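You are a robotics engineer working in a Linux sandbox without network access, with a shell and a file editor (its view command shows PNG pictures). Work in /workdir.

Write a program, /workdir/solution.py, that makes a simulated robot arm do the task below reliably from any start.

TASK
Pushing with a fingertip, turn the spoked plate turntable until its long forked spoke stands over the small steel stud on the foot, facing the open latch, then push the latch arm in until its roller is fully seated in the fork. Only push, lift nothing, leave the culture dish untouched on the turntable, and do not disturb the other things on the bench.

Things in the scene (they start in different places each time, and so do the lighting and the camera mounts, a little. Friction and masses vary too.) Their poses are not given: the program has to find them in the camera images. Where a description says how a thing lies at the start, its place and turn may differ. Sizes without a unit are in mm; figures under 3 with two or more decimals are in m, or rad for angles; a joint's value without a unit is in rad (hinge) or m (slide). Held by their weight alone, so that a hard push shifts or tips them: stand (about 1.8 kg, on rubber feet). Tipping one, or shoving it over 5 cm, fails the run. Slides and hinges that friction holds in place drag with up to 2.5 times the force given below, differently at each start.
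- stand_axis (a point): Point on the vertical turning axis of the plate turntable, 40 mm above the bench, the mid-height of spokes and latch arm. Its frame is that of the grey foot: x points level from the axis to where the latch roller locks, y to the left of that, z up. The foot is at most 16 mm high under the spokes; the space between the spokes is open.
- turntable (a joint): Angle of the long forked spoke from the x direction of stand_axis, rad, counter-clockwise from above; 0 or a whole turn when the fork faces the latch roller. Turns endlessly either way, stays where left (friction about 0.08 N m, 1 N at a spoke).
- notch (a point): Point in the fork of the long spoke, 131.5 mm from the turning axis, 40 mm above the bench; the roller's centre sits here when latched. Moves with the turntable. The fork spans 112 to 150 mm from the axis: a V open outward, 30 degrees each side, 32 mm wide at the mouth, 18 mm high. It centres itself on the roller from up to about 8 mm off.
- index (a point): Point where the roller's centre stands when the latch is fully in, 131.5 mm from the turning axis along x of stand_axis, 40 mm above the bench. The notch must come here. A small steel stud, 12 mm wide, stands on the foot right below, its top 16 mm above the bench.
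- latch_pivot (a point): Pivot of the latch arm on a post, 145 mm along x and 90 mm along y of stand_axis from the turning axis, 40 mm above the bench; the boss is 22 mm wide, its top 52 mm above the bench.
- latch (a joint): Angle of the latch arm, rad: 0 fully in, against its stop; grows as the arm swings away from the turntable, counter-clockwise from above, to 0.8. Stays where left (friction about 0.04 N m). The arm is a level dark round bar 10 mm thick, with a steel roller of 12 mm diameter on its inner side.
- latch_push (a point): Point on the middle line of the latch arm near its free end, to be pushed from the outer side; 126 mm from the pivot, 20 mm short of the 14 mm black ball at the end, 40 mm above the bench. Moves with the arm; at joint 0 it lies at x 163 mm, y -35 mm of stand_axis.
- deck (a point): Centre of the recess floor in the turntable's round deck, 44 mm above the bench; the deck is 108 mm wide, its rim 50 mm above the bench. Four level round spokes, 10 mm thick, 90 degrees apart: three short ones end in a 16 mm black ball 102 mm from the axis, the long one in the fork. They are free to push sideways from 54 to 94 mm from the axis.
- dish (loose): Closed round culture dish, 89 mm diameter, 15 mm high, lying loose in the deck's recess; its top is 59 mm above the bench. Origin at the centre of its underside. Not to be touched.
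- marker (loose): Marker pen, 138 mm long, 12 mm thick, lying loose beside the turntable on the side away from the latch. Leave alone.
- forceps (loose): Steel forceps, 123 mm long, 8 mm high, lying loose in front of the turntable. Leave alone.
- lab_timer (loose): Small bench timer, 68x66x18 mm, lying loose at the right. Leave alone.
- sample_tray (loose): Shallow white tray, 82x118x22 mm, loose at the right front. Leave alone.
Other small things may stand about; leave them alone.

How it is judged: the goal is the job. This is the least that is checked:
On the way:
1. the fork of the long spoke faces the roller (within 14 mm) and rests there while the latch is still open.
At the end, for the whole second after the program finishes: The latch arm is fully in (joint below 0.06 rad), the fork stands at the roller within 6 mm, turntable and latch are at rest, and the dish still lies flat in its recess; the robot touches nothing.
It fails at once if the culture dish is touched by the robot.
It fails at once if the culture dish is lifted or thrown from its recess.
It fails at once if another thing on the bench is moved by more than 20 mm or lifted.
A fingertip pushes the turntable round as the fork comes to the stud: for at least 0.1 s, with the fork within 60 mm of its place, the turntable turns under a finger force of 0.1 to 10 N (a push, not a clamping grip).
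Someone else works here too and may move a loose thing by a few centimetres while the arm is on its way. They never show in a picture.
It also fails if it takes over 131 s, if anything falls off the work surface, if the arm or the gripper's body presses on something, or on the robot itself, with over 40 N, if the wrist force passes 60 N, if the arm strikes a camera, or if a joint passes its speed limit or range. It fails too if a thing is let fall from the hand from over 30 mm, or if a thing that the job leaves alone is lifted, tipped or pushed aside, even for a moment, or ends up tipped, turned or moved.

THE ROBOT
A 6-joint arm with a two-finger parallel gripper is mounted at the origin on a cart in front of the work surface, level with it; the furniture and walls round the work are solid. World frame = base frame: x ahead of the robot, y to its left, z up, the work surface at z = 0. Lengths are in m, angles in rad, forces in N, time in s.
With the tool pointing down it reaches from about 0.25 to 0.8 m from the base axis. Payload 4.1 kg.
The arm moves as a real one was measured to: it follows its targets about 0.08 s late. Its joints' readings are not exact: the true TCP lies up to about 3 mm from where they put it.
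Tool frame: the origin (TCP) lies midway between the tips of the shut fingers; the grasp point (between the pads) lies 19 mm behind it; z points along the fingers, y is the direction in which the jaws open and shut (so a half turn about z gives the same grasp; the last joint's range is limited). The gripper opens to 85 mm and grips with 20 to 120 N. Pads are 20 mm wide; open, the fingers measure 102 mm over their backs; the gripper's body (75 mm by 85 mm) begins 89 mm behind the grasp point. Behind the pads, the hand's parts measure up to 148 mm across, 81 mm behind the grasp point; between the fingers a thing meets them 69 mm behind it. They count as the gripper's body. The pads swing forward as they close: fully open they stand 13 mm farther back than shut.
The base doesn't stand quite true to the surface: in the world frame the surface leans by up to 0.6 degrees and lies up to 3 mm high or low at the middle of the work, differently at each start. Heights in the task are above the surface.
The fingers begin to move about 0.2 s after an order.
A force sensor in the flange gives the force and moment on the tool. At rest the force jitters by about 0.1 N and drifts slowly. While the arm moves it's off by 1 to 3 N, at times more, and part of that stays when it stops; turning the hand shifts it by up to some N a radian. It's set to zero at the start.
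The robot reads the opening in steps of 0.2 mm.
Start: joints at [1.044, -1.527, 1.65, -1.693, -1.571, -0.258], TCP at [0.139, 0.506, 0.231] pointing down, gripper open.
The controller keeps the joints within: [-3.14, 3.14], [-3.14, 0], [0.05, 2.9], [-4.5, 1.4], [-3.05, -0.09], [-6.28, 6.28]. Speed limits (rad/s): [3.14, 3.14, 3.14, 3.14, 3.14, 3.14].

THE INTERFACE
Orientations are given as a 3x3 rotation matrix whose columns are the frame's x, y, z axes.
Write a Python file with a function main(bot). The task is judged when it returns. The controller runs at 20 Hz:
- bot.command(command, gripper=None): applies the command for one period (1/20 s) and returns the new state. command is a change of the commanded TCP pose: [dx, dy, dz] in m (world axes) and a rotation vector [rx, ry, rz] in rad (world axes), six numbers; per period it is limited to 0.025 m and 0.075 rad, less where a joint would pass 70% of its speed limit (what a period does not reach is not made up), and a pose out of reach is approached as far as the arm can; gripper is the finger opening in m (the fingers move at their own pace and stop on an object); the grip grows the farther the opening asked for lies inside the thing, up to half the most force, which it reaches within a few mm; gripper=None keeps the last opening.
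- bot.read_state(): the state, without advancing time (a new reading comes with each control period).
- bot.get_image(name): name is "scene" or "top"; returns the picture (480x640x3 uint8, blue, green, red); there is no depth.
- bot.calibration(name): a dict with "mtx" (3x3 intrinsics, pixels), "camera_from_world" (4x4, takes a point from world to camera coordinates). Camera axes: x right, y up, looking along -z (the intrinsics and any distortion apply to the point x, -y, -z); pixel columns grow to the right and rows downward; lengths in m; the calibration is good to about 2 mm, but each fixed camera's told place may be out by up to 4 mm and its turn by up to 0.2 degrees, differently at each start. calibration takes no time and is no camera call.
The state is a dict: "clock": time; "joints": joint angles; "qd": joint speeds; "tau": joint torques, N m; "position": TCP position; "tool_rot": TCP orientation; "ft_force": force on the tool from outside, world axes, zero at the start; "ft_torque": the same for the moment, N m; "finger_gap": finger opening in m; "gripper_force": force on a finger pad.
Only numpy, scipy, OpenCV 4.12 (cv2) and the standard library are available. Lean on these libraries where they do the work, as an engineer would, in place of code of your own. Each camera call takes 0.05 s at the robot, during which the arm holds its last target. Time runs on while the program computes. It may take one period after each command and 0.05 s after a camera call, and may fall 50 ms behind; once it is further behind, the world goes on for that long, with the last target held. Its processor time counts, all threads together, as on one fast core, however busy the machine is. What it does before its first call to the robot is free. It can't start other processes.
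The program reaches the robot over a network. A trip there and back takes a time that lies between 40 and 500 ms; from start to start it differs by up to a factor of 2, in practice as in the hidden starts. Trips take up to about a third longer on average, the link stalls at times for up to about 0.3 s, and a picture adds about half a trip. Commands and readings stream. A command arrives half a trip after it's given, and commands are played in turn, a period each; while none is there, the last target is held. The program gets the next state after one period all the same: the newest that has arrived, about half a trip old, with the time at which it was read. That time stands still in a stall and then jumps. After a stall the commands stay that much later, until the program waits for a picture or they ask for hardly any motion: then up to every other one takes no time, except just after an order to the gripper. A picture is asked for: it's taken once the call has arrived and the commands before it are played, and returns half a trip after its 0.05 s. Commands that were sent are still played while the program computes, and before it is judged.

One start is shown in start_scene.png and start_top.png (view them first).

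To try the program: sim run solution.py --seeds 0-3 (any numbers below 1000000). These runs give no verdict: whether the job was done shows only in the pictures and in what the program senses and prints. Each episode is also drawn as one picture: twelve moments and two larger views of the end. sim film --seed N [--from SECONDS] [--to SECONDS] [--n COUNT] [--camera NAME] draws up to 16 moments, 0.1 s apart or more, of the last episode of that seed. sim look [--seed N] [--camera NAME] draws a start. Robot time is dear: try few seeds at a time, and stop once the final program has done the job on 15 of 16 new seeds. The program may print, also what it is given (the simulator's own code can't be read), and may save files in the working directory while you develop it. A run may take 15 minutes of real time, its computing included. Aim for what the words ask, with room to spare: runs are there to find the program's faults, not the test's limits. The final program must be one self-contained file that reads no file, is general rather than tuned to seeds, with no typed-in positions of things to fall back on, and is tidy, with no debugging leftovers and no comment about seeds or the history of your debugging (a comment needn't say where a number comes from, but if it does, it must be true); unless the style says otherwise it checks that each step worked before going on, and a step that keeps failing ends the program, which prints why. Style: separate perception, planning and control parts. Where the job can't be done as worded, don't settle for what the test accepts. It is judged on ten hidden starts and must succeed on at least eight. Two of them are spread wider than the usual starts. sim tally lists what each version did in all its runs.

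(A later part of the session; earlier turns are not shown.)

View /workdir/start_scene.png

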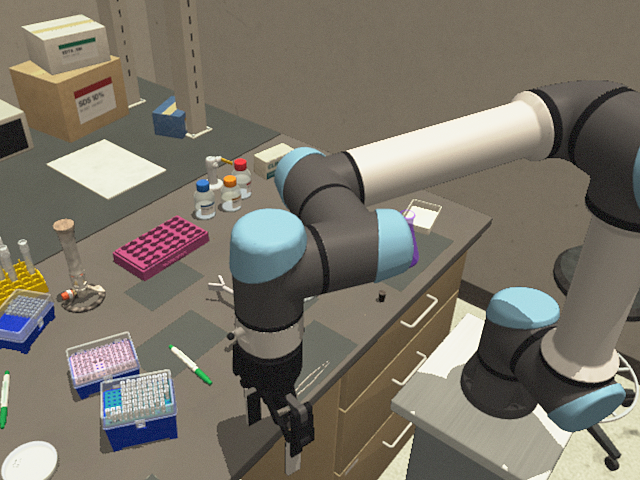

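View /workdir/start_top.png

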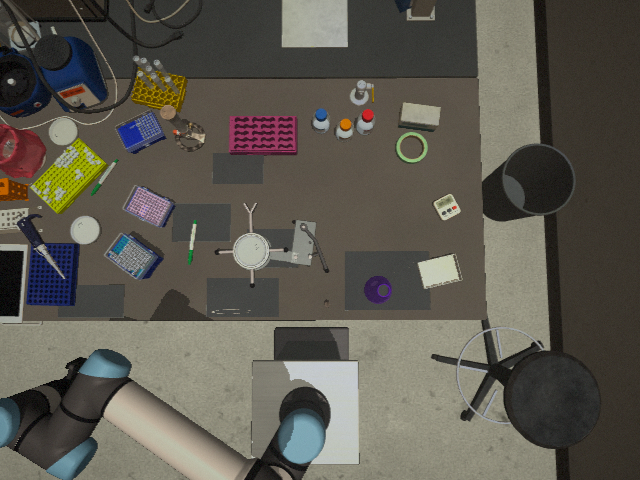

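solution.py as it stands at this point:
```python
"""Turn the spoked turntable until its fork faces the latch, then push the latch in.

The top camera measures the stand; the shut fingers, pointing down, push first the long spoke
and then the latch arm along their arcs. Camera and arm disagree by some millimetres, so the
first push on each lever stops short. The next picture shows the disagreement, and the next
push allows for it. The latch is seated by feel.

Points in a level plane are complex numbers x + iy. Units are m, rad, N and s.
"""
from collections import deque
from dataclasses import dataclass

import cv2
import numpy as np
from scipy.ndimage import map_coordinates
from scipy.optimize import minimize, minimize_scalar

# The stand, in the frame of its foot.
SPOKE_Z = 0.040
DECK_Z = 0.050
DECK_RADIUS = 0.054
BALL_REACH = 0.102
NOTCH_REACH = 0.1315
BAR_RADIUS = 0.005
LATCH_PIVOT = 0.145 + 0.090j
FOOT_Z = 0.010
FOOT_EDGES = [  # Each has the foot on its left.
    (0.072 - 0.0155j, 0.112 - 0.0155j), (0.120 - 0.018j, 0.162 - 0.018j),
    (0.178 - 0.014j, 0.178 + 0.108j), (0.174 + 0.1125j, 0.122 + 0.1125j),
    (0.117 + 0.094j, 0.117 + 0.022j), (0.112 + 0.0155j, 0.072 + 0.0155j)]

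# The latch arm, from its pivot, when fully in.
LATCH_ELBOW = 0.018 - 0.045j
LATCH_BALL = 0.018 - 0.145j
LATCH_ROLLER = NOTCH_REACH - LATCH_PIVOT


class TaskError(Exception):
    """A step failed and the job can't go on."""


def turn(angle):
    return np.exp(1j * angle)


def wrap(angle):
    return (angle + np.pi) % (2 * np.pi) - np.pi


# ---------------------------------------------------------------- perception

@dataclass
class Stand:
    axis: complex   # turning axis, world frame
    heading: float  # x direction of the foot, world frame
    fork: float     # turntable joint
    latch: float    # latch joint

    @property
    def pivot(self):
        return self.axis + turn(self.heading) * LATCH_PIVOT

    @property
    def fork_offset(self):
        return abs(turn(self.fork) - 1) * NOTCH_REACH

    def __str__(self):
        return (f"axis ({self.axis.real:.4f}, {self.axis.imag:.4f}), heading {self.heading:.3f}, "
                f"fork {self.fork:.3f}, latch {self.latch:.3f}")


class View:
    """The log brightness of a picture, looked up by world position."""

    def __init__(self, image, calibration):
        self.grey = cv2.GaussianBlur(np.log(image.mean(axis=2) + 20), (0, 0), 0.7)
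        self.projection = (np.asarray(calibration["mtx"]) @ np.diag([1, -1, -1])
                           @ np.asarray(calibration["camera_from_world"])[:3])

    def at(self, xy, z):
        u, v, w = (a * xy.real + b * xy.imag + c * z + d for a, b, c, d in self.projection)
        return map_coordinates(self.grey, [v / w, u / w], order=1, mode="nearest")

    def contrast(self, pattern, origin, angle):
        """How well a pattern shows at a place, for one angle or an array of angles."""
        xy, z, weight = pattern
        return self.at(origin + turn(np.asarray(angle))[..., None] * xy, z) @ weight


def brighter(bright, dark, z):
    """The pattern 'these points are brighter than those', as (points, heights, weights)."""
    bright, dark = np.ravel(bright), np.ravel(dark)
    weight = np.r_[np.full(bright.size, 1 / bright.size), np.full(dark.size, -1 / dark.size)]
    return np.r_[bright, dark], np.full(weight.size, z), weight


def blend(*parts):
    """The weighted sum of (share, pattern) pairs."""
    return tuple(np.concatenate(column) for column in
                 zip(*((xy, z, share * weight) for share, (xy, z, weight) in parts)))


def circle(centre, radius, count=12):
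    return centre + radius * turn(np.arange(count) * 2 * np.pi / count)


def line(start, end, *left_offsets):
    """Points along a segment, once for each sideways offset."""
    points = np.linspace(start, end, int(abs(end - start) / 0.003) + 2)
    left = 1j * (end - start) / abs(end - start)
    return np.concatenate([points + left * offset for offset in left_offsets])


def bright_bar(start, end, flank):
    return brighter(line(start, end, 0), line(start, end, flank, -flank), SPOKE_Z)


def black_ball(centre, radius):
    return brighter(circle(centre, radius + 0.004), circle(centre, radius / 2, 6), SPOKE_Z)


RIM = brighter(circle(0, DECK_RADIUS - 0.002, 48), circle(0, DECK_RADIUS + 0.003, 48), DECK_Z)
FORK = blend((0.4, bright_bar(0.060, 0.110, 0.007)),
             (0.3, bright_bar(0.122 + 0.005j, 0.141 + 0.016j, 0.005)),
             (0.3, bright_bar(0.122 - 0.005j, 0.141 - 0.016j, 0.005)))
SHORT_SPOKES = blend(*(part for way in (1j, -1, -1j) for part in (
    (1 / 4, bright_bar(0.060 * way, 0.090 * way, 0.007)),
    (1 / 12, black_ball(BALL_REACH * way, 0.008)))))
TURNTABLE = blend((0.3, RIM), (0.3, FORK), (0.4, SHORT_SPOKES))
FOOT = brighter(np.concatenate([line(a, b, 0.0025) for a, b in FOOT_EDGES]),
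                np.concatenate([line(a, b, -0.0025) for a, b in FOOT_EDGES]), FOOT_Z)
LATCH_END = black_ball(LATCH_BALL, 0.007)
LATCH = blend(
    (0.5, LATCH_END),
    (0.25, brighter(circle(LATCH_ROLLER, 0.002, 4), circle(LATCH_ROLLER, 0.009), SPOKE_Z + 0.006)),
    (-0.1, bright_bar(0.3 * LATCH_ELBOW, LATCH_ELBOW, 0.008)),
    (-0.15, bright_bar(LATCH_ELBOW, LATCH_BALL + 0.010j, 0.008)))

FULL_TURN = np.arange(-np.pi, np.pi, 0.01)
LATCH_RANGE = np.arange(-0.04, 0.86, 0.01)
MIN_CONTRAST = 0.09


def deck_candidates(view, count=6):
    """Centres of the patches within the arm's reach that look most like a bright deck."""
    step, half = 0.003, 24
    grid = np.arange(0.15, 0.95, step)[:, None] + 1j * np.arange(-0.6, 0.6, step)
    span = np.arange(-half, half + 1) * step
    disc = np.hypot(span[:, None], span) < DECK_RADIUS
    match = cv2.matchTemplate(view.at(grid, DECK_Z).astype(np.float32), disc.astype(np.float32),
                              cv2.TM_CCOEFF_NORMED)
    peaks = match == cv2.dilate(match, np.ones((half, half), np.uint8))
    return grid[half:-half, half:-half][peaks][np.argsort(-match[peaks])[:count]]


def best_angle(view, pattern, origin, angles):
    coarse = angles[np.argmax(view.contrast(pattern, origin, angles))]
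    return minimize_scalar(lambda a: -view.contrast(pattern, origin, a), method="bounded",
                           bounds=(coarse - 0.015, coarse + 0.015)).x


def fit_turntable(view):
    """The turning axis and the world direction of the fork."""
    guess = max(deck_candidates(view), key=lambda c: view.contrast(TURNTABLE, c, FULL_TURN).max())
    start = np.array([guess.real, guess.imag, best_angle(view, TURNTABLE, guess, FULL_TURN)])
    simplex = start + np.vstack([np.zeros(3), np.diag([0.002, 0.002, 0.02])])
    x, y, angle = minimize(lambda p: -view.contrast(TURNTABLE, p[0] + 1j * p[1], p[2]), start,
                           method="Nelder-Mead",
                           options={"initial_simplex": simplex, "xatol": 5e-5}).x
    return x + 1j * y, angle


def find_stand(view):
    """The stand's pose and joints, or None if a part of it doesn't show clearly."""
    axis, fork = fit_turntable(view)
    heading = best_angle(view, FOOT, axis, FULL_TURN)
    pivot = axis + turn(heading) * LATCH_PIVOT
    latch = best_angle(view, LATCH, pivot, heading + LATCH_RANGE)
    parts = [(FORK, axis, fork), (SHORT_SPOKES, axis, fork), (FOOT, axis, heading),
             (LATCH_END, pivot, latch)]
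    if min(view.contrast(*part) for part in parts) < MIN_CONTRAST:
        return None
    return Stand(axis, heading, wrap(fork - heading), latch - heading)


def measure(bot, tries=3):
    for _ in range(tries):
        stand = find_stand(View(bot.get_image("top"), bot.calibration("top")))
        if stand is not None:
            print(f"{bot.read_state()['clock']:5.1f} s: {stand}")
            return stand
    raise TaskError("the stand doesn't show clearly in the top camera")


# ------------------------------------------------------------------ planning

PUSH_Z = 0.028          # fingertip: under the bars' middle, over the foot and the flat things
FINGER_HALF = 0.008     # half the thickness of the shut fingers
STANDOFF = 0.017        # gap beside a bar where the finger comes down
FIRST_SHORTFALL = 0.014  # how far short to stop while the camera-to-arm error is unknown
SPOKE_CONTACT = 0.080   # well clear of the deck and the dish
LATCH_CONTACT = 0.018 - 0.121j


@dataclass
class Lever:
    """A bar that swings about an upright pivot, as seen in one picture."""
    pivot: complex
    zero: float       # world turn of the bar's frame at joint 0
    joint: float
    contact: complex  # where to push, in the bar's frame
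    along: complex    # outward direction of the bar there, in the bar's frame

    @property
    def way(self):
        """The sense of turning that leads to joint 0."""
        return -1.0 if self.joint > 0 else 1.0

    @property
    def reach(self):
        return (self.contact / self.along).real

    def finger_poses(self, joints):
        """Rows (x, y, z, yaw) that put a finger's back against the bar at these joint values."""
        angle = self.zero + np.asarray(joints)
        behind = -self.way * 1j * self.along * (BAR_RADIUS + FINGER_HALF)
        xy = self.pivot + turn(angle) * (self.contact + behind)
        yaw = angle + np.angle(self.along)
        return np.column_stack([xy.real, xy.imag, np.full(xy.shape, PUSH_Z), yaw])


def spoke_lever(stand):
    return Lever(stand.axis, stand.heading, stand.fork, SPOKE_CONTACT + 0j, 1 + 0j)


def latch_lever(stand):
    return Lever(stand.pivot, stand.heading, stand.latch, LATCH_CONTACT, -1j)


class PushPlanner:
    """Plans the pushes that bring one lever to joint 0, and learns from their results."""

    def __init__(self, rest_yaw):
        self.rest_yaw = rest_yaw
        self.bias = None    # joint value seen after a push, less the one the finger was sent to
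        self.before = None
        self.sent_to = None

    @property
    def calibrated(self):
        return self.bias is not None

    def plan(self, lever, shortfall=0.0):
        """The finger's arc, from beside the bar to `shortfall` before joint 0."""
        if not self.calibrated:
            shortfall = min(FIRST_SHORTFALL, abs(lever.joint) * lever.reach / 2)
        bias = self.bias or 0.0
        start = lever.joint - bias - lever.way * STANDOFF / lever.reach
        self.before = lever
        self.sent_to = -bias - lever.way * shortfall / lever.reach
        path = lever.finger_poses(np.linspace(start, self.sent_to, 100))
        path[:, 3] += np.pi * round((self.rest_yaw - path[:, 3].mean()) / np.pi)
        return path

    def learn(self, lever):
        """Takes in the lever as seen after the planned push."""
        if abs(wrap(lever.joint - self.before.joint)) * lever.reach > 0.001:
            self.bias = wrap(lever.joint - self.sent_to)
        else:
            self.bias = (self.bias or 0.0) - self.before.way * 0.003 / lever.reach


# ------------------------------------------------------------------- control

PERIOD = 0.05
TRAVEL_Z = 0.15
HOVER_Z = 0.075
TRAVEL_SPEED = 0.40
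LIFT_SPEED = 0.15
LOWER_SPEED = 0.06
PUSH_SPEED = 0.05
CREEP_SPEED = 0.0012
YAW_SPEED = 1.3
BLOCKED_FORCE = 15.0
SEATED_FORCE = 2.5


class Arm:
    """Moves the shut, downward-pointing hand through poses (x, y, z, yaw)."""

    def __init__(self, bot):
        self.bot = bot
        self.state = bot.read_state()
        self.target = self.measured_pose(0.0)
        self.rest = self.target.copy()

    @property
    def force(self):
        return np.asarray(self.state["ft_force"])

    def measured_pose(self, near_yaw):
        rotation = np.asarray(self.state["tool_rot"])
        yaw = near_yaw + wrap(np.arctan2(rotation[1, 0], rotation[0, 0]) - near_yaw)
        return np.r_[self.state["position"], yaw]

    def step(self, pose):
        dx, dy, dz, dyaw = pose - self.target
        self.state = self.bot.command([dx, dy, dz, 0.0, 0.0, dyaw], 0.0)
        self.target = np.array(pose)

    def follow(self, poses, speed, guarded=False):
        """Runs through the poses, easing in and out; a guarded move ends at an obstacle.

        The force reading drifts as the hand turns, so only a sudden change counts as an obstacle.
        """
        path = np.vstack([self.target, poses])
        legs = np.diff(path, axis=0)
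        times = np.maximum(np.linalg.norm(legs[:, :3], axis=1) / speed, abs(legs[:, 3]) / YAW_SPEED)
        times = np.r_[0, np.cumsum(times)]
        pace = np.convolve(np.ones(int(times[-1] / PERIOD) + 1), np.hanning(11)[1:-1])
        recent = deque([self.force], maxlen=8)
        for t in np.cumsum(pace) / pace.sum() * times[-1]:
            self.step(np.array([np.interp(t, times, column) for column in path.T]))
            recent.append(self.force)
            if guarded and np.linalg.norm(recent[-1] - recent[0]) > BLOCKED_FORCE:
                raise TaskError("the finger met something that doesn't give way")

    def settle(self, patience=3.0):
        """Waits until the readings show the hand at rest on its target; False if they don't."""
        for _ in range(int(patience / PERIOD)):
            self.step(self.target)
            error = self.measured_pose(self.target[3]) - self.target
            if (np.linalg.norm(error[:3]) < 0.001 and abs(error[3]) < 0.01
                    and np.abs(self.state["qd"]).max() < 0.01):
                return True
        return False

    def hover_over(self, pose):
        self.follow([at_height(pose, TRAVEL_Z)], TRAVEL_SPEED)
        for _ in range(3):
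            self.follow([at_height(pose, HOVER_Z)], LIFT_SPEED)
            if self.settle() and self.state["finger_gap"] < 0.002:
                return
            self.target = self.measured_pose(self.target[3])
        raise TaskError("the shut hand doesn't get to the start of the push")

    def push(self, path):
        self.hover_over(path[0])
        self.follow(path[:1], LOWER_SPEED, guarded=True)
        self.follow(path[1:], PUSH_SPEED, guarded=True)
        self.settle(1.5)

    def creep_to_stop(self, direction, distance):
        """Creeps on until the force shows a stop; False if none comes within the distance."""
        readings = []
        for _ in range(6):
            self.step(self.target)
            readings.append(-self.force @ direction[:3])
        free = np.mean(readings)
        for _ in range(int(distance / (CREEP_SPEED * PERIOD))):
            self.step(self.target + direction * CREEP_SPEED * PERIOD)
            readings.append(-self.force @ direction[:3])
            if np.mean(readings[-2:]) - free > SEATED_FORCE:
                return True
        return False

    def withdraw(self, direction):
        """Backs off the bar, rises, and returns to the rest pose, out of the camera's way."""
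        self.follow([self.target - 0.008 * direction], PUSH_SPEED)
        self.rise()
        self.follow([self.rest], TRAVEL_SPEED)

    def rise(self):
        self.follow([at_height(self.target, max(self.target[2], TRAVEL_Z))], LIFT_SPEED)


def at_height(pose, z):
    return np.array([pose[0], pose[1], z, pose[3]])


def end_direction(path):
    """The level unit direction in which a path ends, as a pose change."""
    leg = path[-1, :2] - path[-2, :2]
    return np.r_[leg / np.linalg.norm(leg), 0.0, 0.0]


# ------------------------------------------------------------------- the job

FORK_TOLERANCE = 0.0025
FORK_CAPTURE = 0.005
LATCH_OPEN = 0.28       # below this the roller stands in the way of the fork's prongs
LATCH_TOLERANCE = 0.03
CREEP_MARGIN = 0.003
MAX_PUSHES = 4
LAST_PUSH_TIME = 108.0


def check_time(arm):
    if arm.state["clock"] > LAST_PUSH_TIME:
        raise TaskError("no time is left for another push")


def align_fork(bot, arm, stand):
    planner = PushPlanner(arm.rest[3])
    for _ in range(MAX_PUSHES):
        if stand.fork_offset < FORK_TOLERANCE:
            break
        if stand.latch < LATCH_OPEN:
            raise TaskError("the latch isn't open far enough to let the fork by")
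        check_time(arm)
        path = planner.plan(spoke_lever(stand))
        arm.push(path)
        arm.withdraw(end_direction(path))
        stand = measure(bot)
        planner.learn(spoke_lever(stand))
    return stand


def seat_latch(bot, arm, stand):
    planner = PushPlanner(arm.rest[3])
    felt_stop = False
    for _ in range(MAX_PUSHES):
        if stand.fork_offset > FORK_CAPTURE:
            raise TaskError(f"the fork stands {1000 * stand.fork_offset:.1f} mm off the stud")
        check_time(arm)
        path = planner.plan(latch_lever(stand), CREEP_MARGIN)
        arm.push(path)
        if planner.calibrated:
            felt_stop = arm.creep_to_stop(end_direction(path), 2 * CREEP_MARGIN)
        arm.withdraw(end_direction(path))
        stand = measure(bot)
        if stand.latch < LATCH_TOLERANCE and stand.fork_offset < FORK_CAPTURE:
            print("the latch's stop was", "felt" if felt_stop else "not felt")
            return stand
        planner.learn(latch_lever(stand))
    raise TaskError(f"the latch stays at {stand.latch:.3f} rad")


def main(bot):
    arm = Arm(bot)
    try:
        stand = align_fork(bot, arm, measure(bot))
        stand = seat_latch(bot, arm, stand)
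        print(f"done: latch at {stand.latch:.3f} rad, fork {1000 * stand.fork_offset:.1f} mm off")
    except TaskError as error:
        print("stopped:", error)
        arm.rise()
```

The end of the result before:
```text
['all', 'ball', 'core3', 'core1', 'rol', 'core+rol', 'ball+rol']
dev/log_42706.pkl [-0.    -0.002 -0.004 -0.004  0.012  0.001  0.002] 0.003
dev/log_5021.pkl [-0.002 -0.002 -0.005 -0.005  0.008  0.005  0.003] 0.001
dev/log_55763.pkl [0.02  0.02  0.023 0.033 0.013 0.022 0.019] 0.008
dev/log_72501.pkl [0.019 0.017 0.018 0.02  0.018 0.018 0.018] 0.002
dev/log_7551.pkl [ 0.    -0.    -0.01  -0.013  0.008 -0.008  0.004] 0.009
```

```bash
cd /workdir; cat > dev/zoom.py <<'E'
import pickle,sys; sys.path.insert(0,'.')
from solution import *
out=[]
for tag in sys.argv[1:]:
    L,ims,cal=pickle.load(open(f'dev/log_{tag}.pkl','rb')); v=View(ims[-1],cal); s=find_stand(v)
    h_=.0002;o=.15+.02j
    G=np.arange(-200,200)[None]*h_-1j*np.arange(-480,480)[:,None]*h_+o
    p=s.axis+turn(s.heading)*G; u,w,h=(a*p.real+b*p.imag+c*.04+e for a,b,c,e in v.projection)
    r=cv2.remap(ims[-1],(u/h).astype('f4'),(w/h).astype('f4'),cv2.INTER_LANCZOS4); r=(255*(r/220.).clip(0,1)**.6).astype('u1')
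    for q,R in((LATCH_PIVOT+LATCH_BALL,7),(.1315+0j,6),(LATCH_PIVOT,11)): q=(q-o)/h_; cv2.circle(r,(int(200+q.real),int(480-q.imag)),int(R/.2),(0,0,255))
    for x in(.158,.168): cv2.line(r,(int(200+(x-.15)/h_),380),(int(200+(x-.15)/h_),800),(0,0,255))
    out.append(r)
cv2.imwrite('z.png',np.hstack(out))
E
python3 dev/zoom.py 55763 72501 42706 5021 7551
```

View /workdir/z.png

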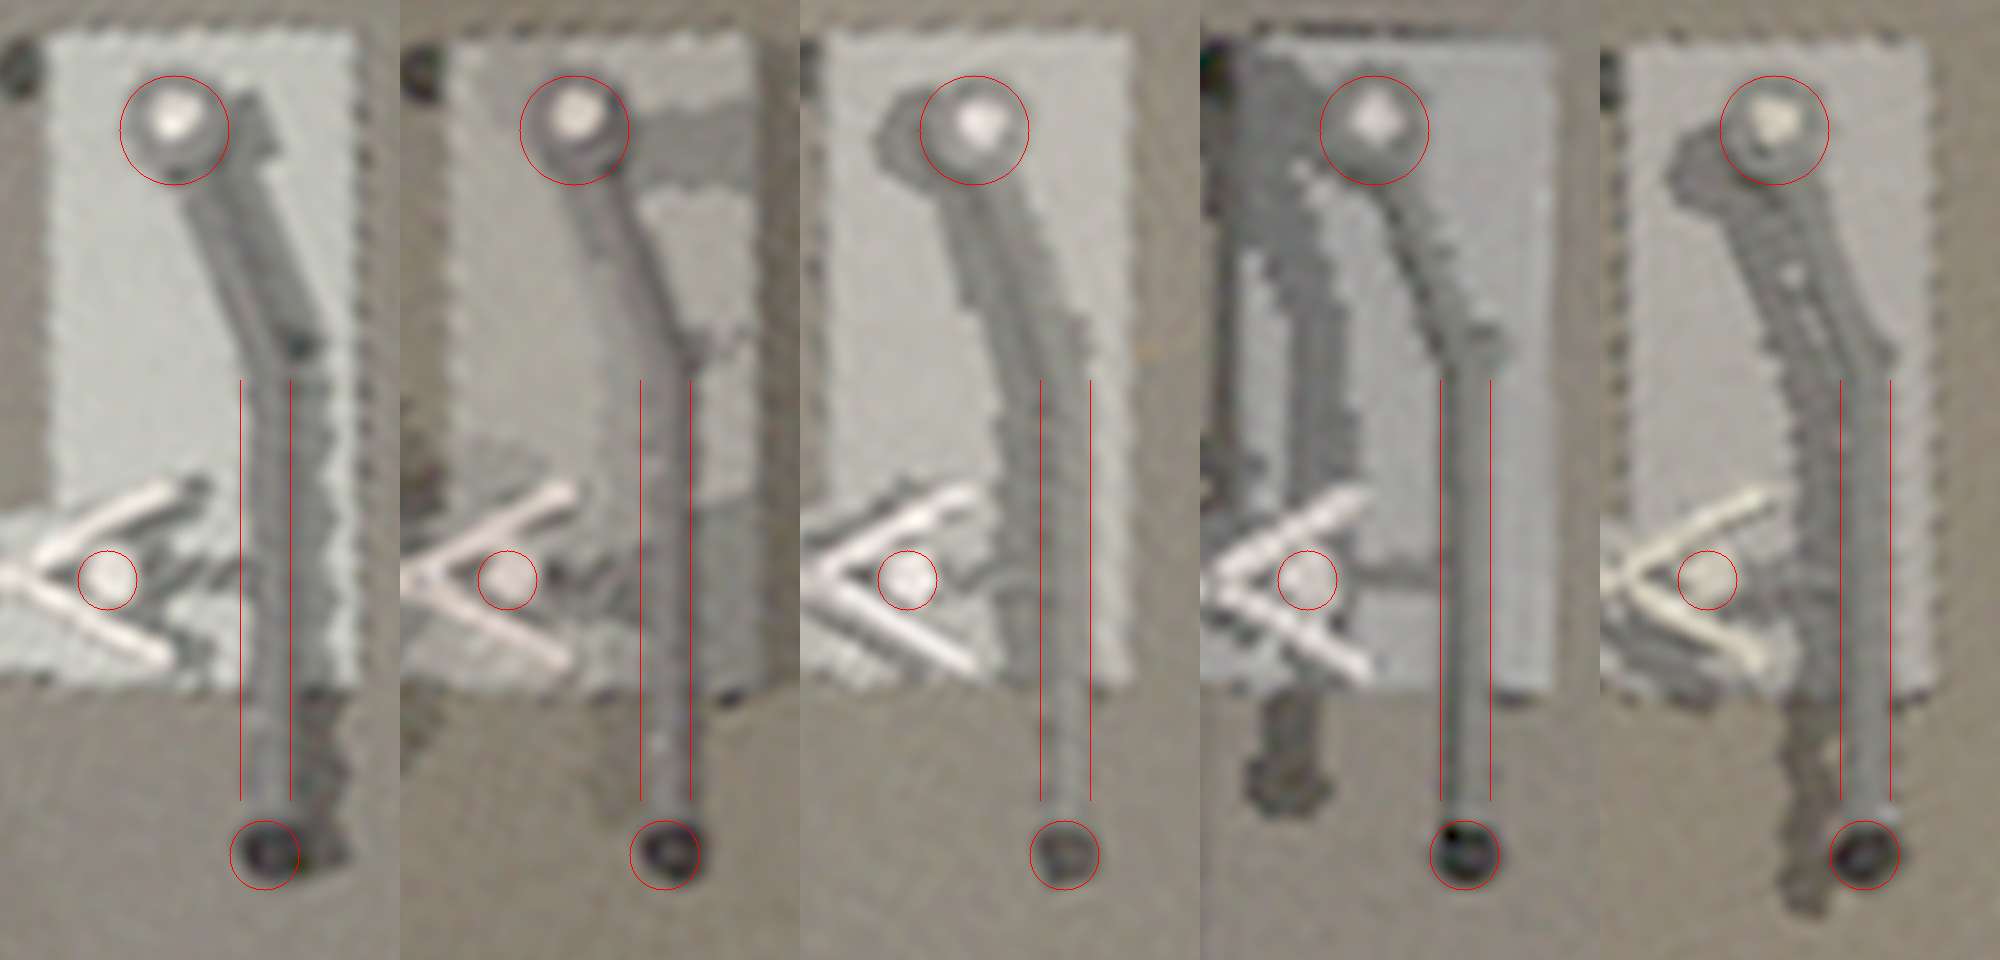

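```bash
cd /workdir; python3 - <<'E'
s=open('solution.py').read()
for a,b in [("SEATED_FORCE = 2.5","SEATED_FORCE = 3.5      # more than the latch's drag and the centring of the fork take"),
("YAW_SPEED = 1.3","YAW_SPEED = 1.0"),("TRAVEL_SPEED = 0.40","TRAVEL_SPEED = 0.35"),
("LATCH_TOLERANCE = 0.03\nCREEP_MARGIN = 0.003\n","LATCH_TOLERANCE = 0.04  # shading shifts the latch angle seen by up to about 0.02\nCREEP_MARGIN = 0.004\nCREEP_LIMIT = 0.009\n"),
("2 * CREEP_MARGIN","CREEP_LIMIT"),("LAST_PUSH_TIME = 108.0","LAST_PUSH_TIME = 105.0"),
('''        if stand.latch < LATCH_TOLERANCE and stand.fork_offset < FORK_CAPTURE:
''','''        seated = stand.latch < (LATCH_TOLERANCE if felt_stop else LATCH_TOLERANCE / 4)
        if seated and stand.fork_offset < FORK_CAPTURE:
''')]:
    assert a in s,a; s=s.replace(a,b)
open('solution.py','w').write(s)
E
sim run solution.py --seeds 11; sim film --seed 11 --from 26 --to 38 --n 12; sim run solution.py --seeds 1000-1003
```

```text
seed 11: ran (55.76 s, 0.57 s of it while the program computed)
  peaks (forces smoothed over 0.04 s; joint_speed as a share of its limit): {'wrist_N': 7.07, 'joint_speed': 0.45}
  printed:
      0.5 s: axis (0.5113, 0.1351), heading -1.949, fork 2.487, latch 0.600
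     15.8 s: axis (0.5115, 0.1352), heading -1.947, fork 0.137, latch 0.597
     26.7 s: axis (0.5114, 0.1353), heading -1.949, fork 0.009, latch 0.599
     38.9 s: axis (0.5114, 0.1353), heading -1.950, fork 0.009, latch 0.150
     54.3 s: axis (0.5115, 0.1353), heading -1.948, fork 0.007, latch 0.010
    the latch's stop was felt
    done: latch at 0.010 rad, fork 0.9 mm off
seed 11 drawn, picture: /workdir/pics/film_8_11.png
1 run
picture: /workdir/pics/part_0_11.png
seed 1000: ran (51.79 s, 0.57 s of it while the program computed)
  peaks (forces smoothed over 0.04 s; joint_speed as a share of its limit): {'wrist_N': 5.46, 'joint_speed': 0.46}
  printed:
      0.5 s: axis (0.5292, 0.1803), heading -1.811, fork 0.987, latch 0.524
     12.5 s: axis (0.5291, 0.1807), heading -1.812, fork 0.234, latch 0.529
     23.5 s: axis (0.5294, 0.1802), heading -1.813, fork -0.007, latch 0.521
     35.5 s: axis (0.5294, 0.1802), heading -1.813, fork -0.007, latch 0.115
     50.3 s: axis (0.5295, 0.1802), heading -1.813, fork -0.000, latch 0.003
    the latch's stop was felt
    done: latch at 0.003 rad, fork 0.0 mm off
seed 1001: ran (59.29 s, 0.55 s of it while the program computed)
  peaks (forces smoothed over 0.04 s; joint_speed as a share of its limit): {'wrist_N': 5.53, 'joint_speed': 0.38}
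  printed:
      0.5 s: axis (0.5245, -0.0922), heading -1.289, fork -1.396, latch 0.542
     13.9 s: axis (0.5243, -0.0920), heading -1.291, fork -0.185, latch 0.544
     25.8 s: axis (0.5243, -0.0921), heading -1.290, fork -0.017, latch 0.543
     39.2 s: axis (0.5243, -0.0921), heading -1.291, fork -0.016, latch 0.161
     57.9 s: axis (0.5243, -0.0917), heading -1.292, fork -0.002, latch 0.000
    the latch's stop was felt
    done: latch at 0.000 rad, fork 0.3 mm off
seed 1002: ran (53.93 s, 0.58 s of it while the program computed)
  peaks (forces smoothed over 0.04 s; joint_speed as a share of its limit): {'wrist_N': 5.53, 'joint_speed': 0.53}
  printed:
      0.4 s: axis (0.4811, 0.0445), heading -1.662, fork 1.242, latch 0.612
     12.8 s: axis (0.4813, 0.0446), heading -1.666, fork 0.230, latch 0.613
     24.1 s: axis (0.4811, 0.0444), heading -1.662, fork 0.002, latch 0.611
     36.8 s: axis (0.4811, 0.0444), heading -1.661, fork 0.003, latch 0.156
     52.5 s: axis (0.4811, 0.0445), heading -1.662, fork 0.002, latch 0.014
    the latch's stop was felt
    done: latch at 0.014 rad, fork 0.2 mm off
seed 1003: ran (58.51 s, 0.56 s of it while the program computed)
  peaks (forces smoothed over 0.04 s; joint_speed as a share of its limit): {'wrist_N': 5.42, 'joint_speed': 0.38}
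  printed:
      0.5 s: axis (0.5005, 0.0745), heading -1.442, fork 3.034, latch 0.624
     16.6 s: axis (0.5007, 0.0750), heading -1.450, fork 0.221, latch 0.635
     28.1 s: axis (0.5006, 0.0750), heading -1.445, fork -0.013, latch 0.629
     41.2 s: axis (0.5006, 0.0750), heading -1.444, fork -0.014, latch 0.110
     57.0 s: axis (0.5006, 0.0752), heading -1.446, fork -0.003, latch 0.012
    the latch's stop was felt
    done: latch at 0.012 rad, fork 0.4 mm off
seed 1000 drawn, picture: /workdir/pics/film_12_1000.png
seed 1001 drawn, picture: /workdir/pics/film_12_1001.png
seed 1002 drawn, picture: /workdir/pics/film_12_1002.png
seed 1003 drawn, picture: /workdir/pics/film_12_1003.png
4 run
```

View /workdir/pics/part_0_11.png

View /workdir/pics/film_12_1001.png

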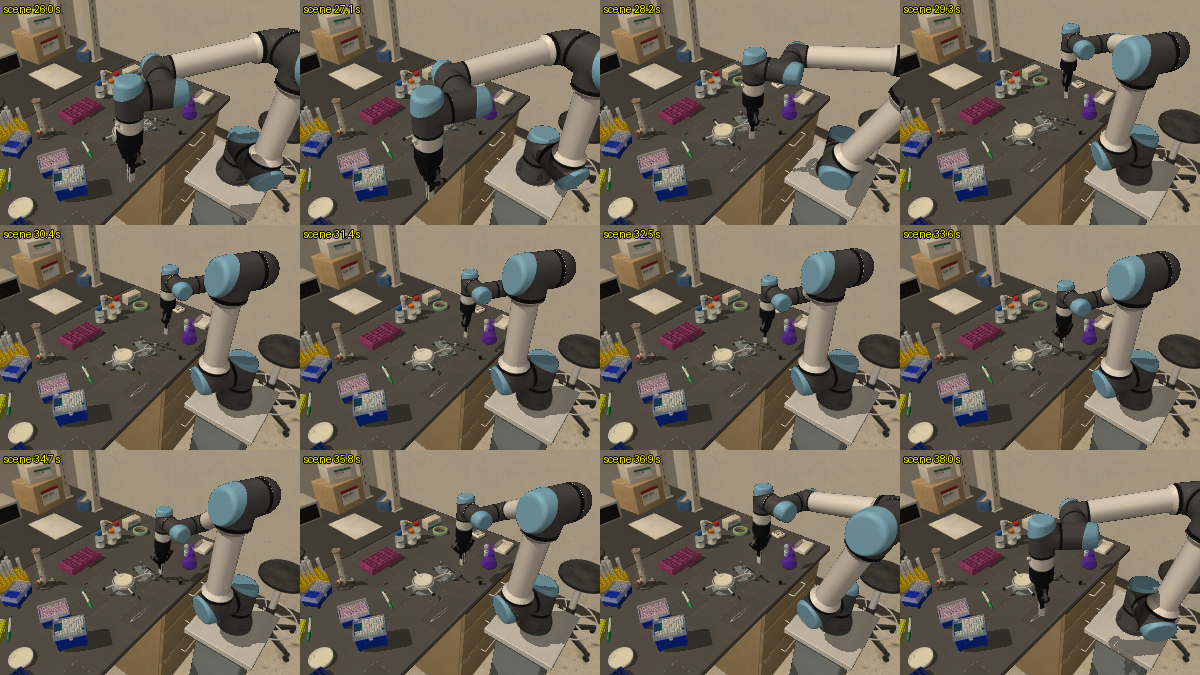

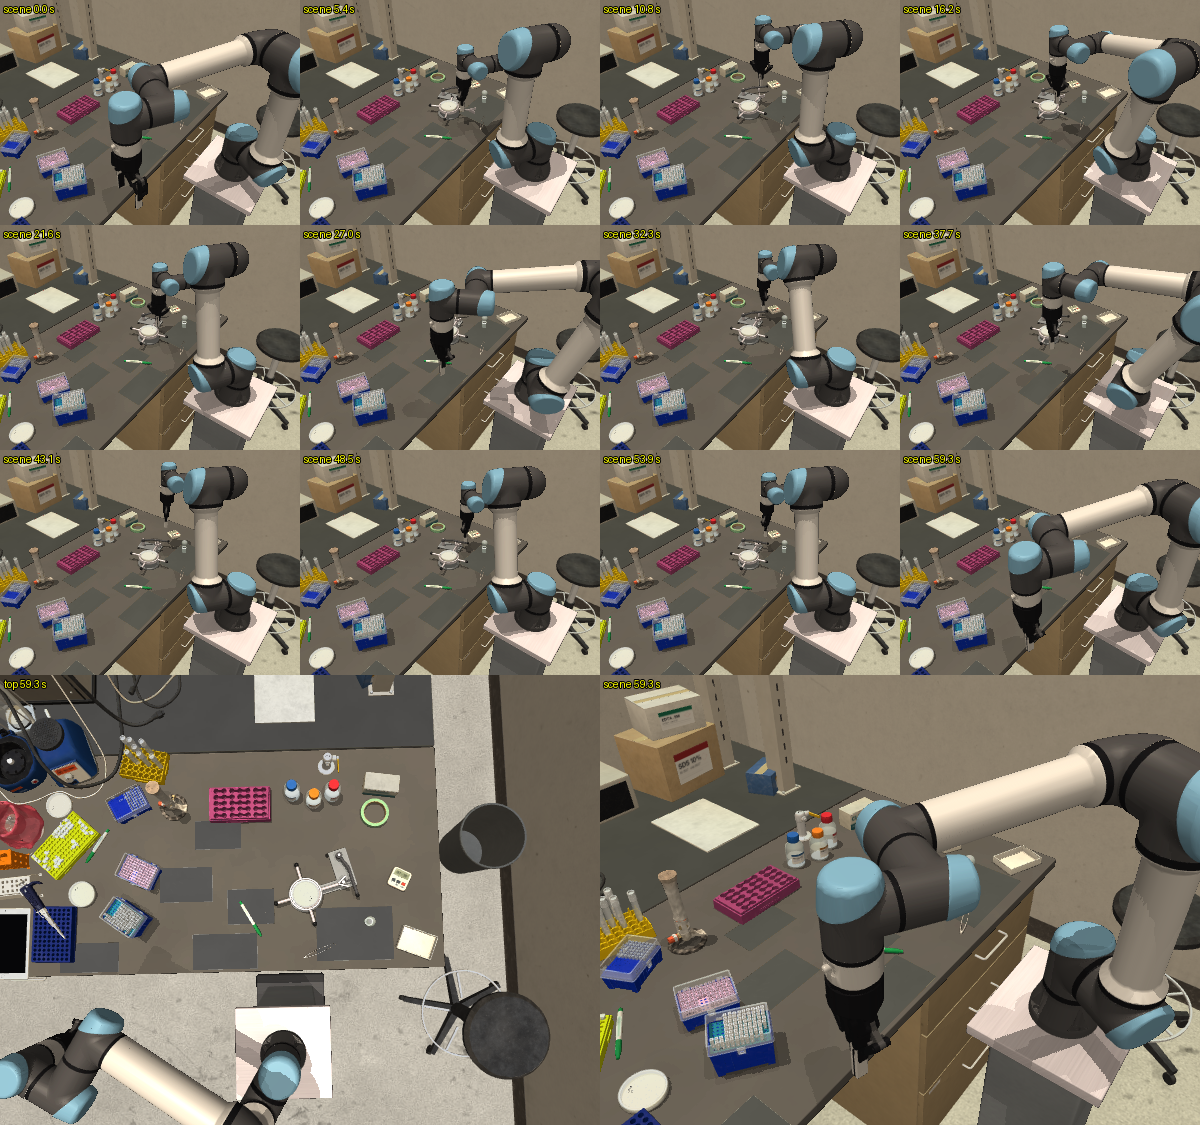

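```bash
cd /workdir; sim run solution.py --seeds 1004-1009
```

```text
seed 1004: ran (60.93 s, 0.56 s of it while the program computed)
  peaks (forces smoothed over 0.04 s; joint_speed as a share of its limit): {'wrist_N': 5.39, 'joint_speed': 0.45}
  printed:
      0.6 s: axis (0.5906, -0.0522), heading -1.670, fork 1.063, latch 0.639
     14.0 s: axis (0.5906, -0.0522), heading -1.667, fork 0.163, latch 0.637
     26.5 s: axis (0.5907, -0.0525), heading -1.670, fork 0.018, latch 0.636
     40.4 s: axis (0.5907, -0.0525), heading -1.671, fork 0.017, latch 0.161
     59.4 s: axis (0.5906, -0.0524), heading -1.669, fork 0.011, latch -0.007
    the latch's stop was felt
    done: latch at -0.007 rad, fork 1.5 mm off
seed 1005: ran (68.13 s, 0.69 s of it while the program computed)
  peaks (forces smoothed over 0.04 s; joint_speed as a share of its limit): {'wrist_N': 5.47, 'joint_speed': 0.52}
  printed:
      0.5 s: axis (0.5492, 0.0742), heading -1.463, fork 1.154, latch 0.667
     12.8 s: axis (0.5496, 0.0743), heading -1.459, fork 0.140, latch 0.655
     23.9 s: axis (0.5497, 0.0743), heading -1.469, fork 0.028, latch 0.674
     35.0 s: axis (0.5497, 0.0743), heading -1.467, fork -0.008, latch 0.668
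     47.9 s: axis (0.5497, 0.0744), heading -1.467, fork -0.008, latch 0.141
     66.7 s: axis (0.5495, 0.0743), heading -1.466, fork 0.000, latch -0.012
    the latch's stop was felt
    done: latch at -0.012 rad, fork 0.0 mm off
seed 1006: ran (58.72 s, 0.57 s of it while the program computed)
  peaks (forces smoothed over 0.04 s; joint_speed as a share of its limit): {'wrist_N': 5.35, 'joint_speed': 0.46}
  printed:
      0.5 s: axis (0.5711, 0.1074), heading -1.780, fork -3.141, latch 0.520
     17.7 s: axis (0.5708, 0.1076), heading -1.785, fork -0.176, latch 0.528
     29.1 s: axis (0.5710, 0.1076), heading -1.781, fork -0.006, latch 0.522
     41.8 s: axis (0.5711, 0.1076), heading -1.782, fork -0.004, latch 0.119
     57.2 s: axis (0.5711, 0.1077), heading -1.783, fork -0.003, latch 0.011
    the latch's stop was felt
    done: latch at 0.011 rad, fork 0.4 mm off
seed 1007: ran (58.54 s, 0.57 s of it while the program computed)
  peaks (forces smoothed over 0.04 s; joint_speed as a share of its limit): {'wrist_N': 5.38, 'joint_speed': 0.34}
  printed:
      0.6 s: axis (0.5103, 0.0570), heading -1.815, fork -2.024, latch 0.662
     14.9 s: axis (0.5102, 0.0572), heading -1.817, fork -0.158, latch 0.669
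     26.5 s: axis (0.5104, 0.0570), heading -1.815, fork -0.009, latch 0.665
     39.6 s: axis (0.5104, 0.0570), heading -1.815, fork -0.008, latch 0.138
     56.9 s: axis (0.5104, 0.0573), heading -1.816, fork -0.004, latch -0.000
    the latch's stop was felt
    done: latch at -0.000 rad, fork 0.5 mm off
seed 1008: ran (56.93 s, 0.56 s of it while the program computed)
  peaks (forces smoothed over 0.04 s; joint_speed as a share of its limit): {'wrist_N': 5.64, 'joint_speed': 0.41}
  printed:
      0.4 s: axis (0.5253, 0.0952), heading -1.184, fork 2.464, latch 0.498
     15.0 s: axis (0.5253, 0.0955), heading -1.187, fork 0.231, latch 0.502
     26.1 s: axis (0.5254, 0.0955), heading -1.187, fork 0.008, latch 0.499
     38.7 s: axis (0.5255, 0.0955), heading -1.186, fork 0.007, latch 0.142
     55.5 s: axis (0.5253, 0.0956), heading -1.186, fork 0.007, latch -0.005
    the latch's stop was felt
    done: latch at -0.005 rad, fork 0.9 mm off
seed 1009: ran (60.13 s, 0.55 s of it while the program computed)
  peaks (forces smoothed over 0.04 s; joint_speed as a share of its limit): {'wrist_N': 6.01, 'joint_speed': 0.33}
  printed:
      0.5 s: axis (0.5790, -0.0058), heading -1.746, fork 2.826, latch 0.693
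     16.4 s: axis (0.5794, -0.0055), heading -1.752, fork 0.209, latch 0.699
     28.2 s: axis (0.5791, -0.0056), heading -1.749, fork 0.012, latch 0.696
     41.5 s: axis (0.5792, -0.0056), heading -1.749, fork 0.012, latch 0.146
     58.7 s: axis (0.5792, -0.0055), heading -1.751, fork 0.013, latch 0.003
    the latch's stop was felt
    done: latch at 0.003 rad, fork 1.7 mm off
seed 1004 drawn, picture: /workdir/pics/film_18_1004.png
seed 1005 drawn, picture: /workdir/pics/film_18_1005.png
seed 1006 drawn, picture: /workdir/pics/film_18_1006.png
seed 1007 drawn, picture: /workdir/pics/film_18_1007.png
seed 1008 drawn, picture: /workdir/pics/film_18_1008.png
seed 1009 drawn, picture: /workdir/pics/film_18_1009.png
6 run
```

```bash
cd /workdir; sim run solution.py --seeds 1010-1015; sim tally; python3 - <<'E'
import cv2,glob,numpy as np
a=[]
for s in range(1000,1016):
    f=glob.glob(f'pics/film_*_{s}.png')[0]; i=cv2.imread(f)[675:,:600]
    a.append(cv2.resize(i[110:310,170:450],None,fx=1.75,fy=1.75,interpolation=2))
cv2.imwrite('z.png',np.vstack([np.hstack(a[k:k+4]) for k in range(0,16,4)]))
E
```

View /workdir/z.png

```text
seed 1010: ran (58.86 s, 0.58 s of it while the program computed)
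  peaks (forces smoothed over 0.04 s; joint_speed as a share of its limit): {'wrist_N': 5.52, 'joint_speed': 0.41}
  printed:
      0.5 s: axis (0.5489, 0.0611), heading -1.191, fork 2.354, latch 0.551
     15.3 s: axis (0.5492, 0.0614), heading -1.194, fork 0.165, latch 0.554
     26.8 s: axis (0.5492, 0.0615), heading -1.194, fork 0.004, latch 0.554
     40.0 s: axis (0.5492, 0.0615), heading -1.194, fork 0.004, latch 0.120
     57.4 s: axis (0.5491, 0.0618), heading -1.198, fork 0.005, latch -0.003
    the latch's stop was felt
    done: latch at -0.003 rad, fork 0.7 mm off
seed 1011: ran (57.51 s, 0.59 s of it while the program computed)
  peaks (forces smoothed over 0.04 s; joint_speed as a share of its limit): {'wrist_N': 5.88, 'joint_speed': 0.47}
  printed:
      0.4 s: axis (0.5266, 0.0046), heading -1.910, fork 2.596, latch 0.610
     16.3 s: axis (0.5268, 0.0049), heading -1.912, fork 0.270, latch 0.611
     27.8 s: axis (0.5269, 0.0048), heading -1.912, fork -0.006, latch 0.611
     40.5 s: axis (0.5269, 0.0048), heading -1.912, fork -0.005, latch 0.108
     56.1 s: axis (0.5268, 0.0050), heading -1.912, fork 0.003, latch -0.002
    the latch's stop was felt
    done: latch at -0.002 rad, fork 0.4 mm off
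seed 1012: ran (55.87 s, 0.58 s of it while the program computed)
  peaks (forces smoothed over 0.04 s; joint_speed as a share of its limit): {'wrist_N': 7.04, 'joint_speed': 0.34}
  printed:
      0.5 s: axis (0.5727, 0.0496), heading -1.287, fork -1.784, latch 0.547
     14.2 s: axis (0.5728, 0.0499), heading -1.287, fork -0.112, latch 0.548
     25.7 s: axis (0.5729, 0.0499), heading -1.289, fork 0.004, latch 0.552
     38.9 s: axis (0.5729, 0.0499), heading -1.289, fork 0.005, latch 0.152
     54.4 s: axis (0.5728, 0.0501), heading -1.291, fork 0.006, latch 0.016
    the latch's stop was felt
    done: latch at 0.016 rad, fork 0.8 mm off
seed 1013: ran (58.25 s, 0.55 s of it while the program computed)
  peaks (forces smoothed over 0.04 s; joint_speed as a share of its limit): {'wrist_N': 5.92, 'joint_speed': 0.32}
  printed:
      0.5 s: axis (0.5708, -0.0562), heading -1.623, fork -1.666, latch 0.701
     14.0 s: axis (0.5706, -0.0561), heading -1.623, fork -0.189, latch 0.702
     25.6 s: axis (0.5706, -0.0561), heading -1.619, fork -0.005, latch 0.699
     39.3 s: axis (0.5707, -0.0561), heading -1.619, fork -0.005, latch 0.128
     56.8 s: axis (0.5706, -0.0560), heading -1.619, fork 0.000, latch -0.004
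    the latch's stop was felt
    done: latch at -0.004 rad, fork 0.1 mm off
seed 1014: ran (57.28 s, 0.57 s of it while the program computed)
  peaks (forces smoothed over 0.04 s; joint_speed as a share of its limit): {'wrist_N': 5.17, 'joint_speed': 0.38}
  printed:
      0.5 s: axis (0.5271, 0.0109), heading -1.180, fork -1.054, latch 0.606
     13.1 s: axis (0.5269, 0.0108), heading -1.179, fork -0.187, latch 0.604
     24.8 s: axis (0.5271, 0.0109), heading -1.178, fork -0.001, latch 0.603
     38.3 s: axis (0.5272, 0.0108), heading -1.178, fork 0.001, latch 0.113
     55.8 s: axis (0.5269, 0.0110), heading -1.180, fork 0.000, latch 0.001
    the latch's stop was felt
    done: latch at 0.001 rad, fork 0.0 mm off
seed 1015: ran (51.81 s, 0.54 s of it while the program computed)
  peaks (forces smoothed over 0.04 s; joint_speed as a share of its limit): {'wrist_N': 5.93, 'joint_speed': 0.31}
  printed:
      0.6 s: axis (0.5203, 0.1841), heading -1.899, fork -1.042, latch 0.521
     12.6 s: axis (0.5201, 0.1841), heading -1.896, fork -0.243, latch 0.520
     23.6 s: axis (0.5203, 0.1839), heading -1.898, fork 0.013, latch 0.523
     35.8 s: axis (0.5203, 0.1839), heading -1.898, fork 0.013, latch 0.109
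     50.3 s: axis (0.5204, 0.1841), heading -1.899, fork 0.011, latch 0.019
    the latch's stop was felt
    done: latch at 0.019 rad, fork 1.5 mm off
seed 1010 drawn, picture: /workdir/pics/film_24_1010.png
seed 1011 drawn, picture: /workdir/pics/film_24_1011.png
seed 1012 drawn, picture: /workdir/pics/film_24_1012.png
seed 1013 drawn, picture: /workdir/pics/film_24_1013.png
seed 1014 drawn, picture: /workdir/pics/film_24_1014.png
seed 1015 drawn, picture: /workdir/pics/film_24_1015.png
6 run
version 1, dev/probe.py: 1 runs, on seeds 0; peak wrist force 2 N, highest fall 0 mm, largest shift of a thing to be left alone 0 mm
version 2, dev/logged.py: 2 runs, on seeds 0-1; peak wrist force 6 N, highest fall 0 mm, largest shift of a thing to be left alone 0 mm
version 3, dev/logged.py: 4 runs, on seeds 0,10,20,23; peak wrist force 6 N, highest fall 0 mm, largest shift of a thing to be left alone 0 mm
version 4, solution.py as it stands: 17 runs, on seeds 11,1000-1015; peak wrist force 7 N, highest fall 0 mm, largest shift of a thing to be left alone 0 mm
```

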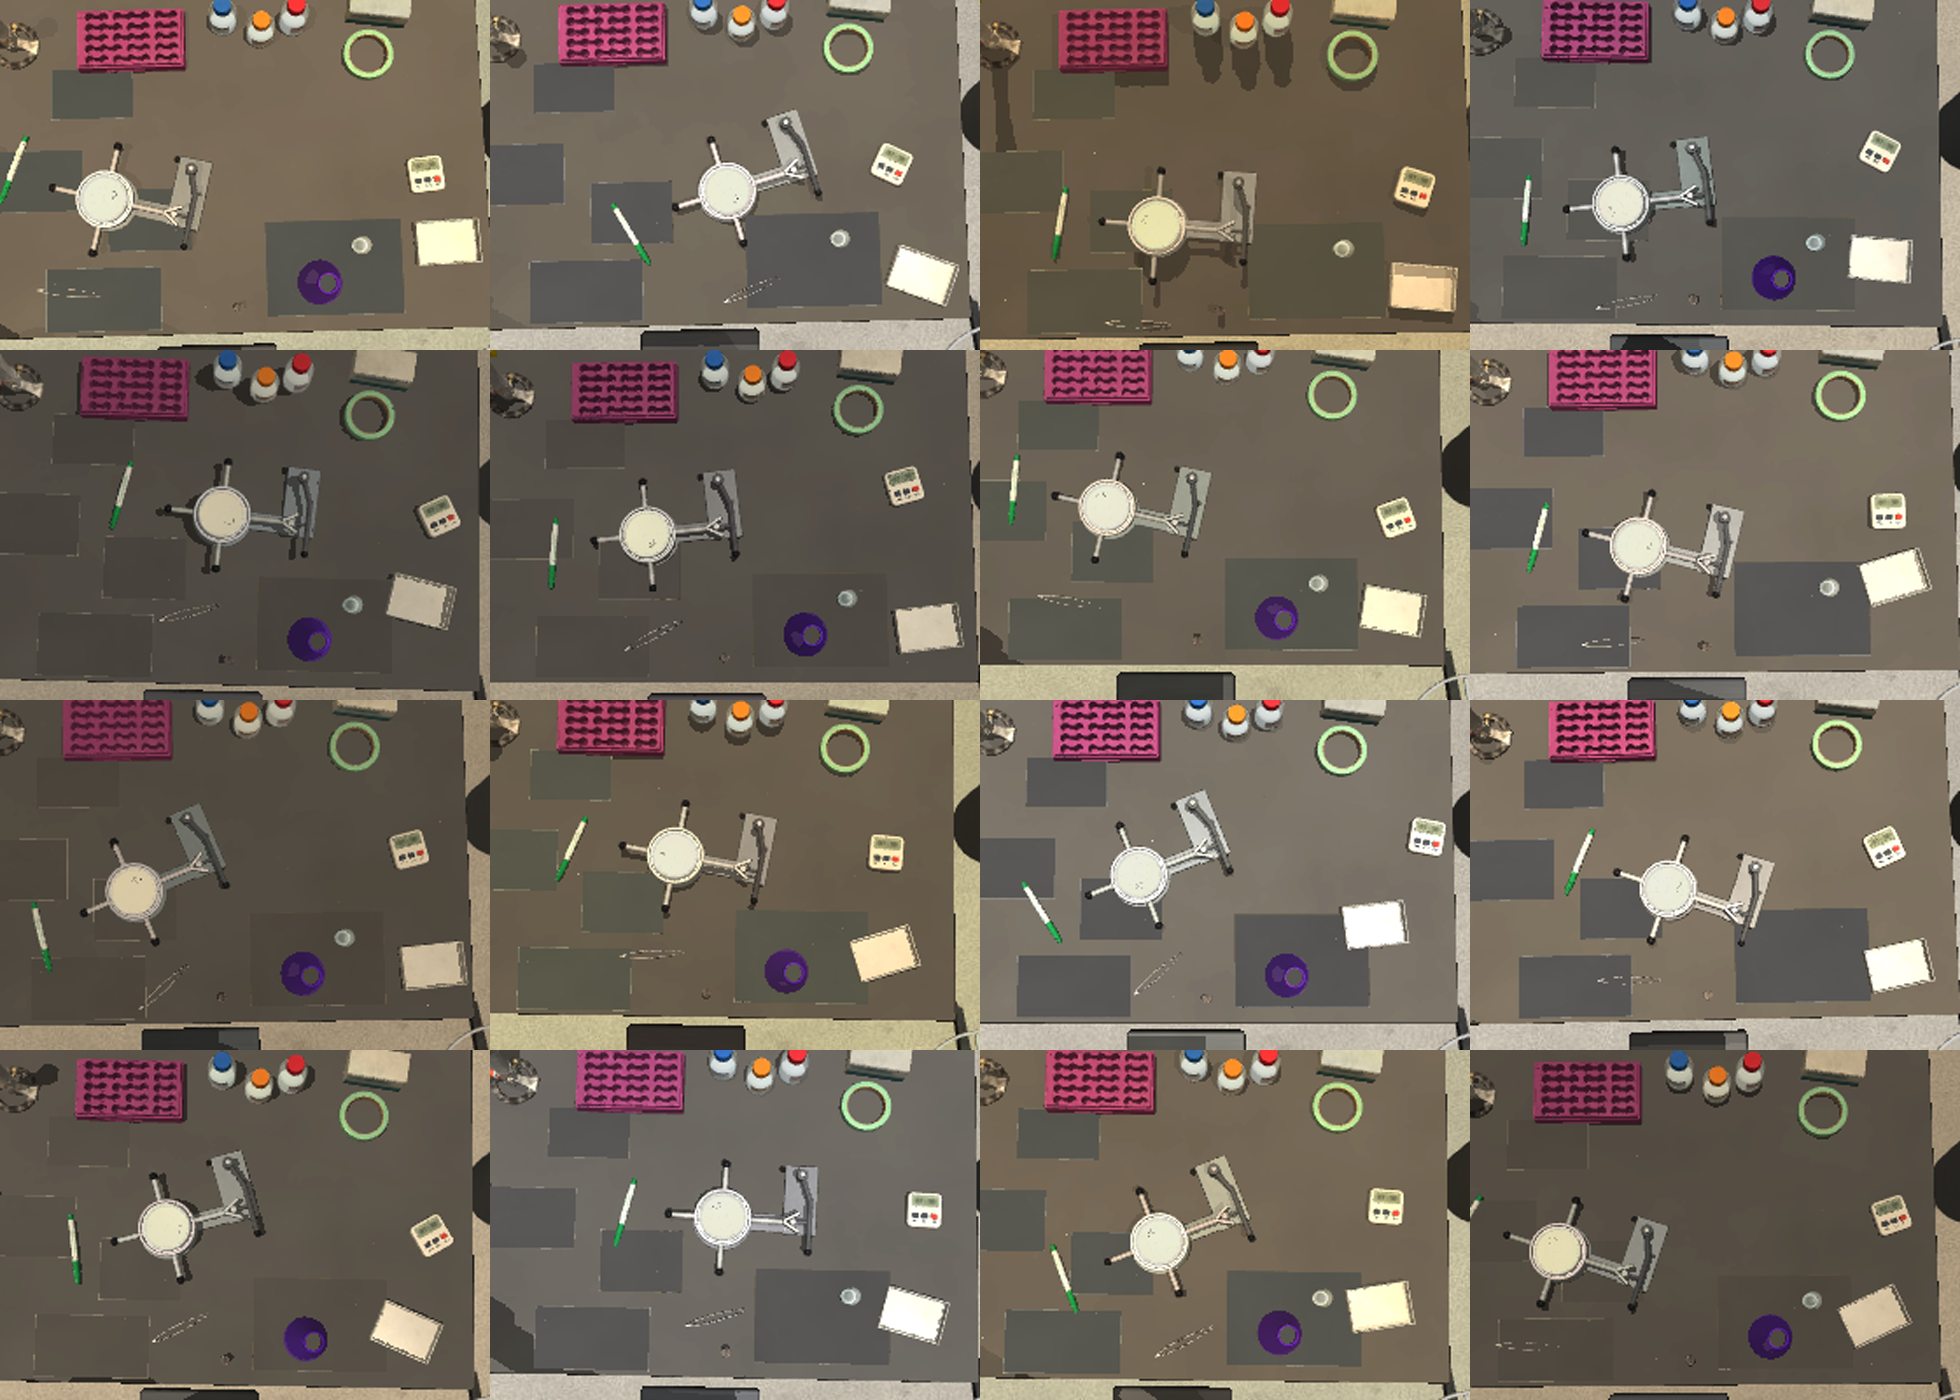

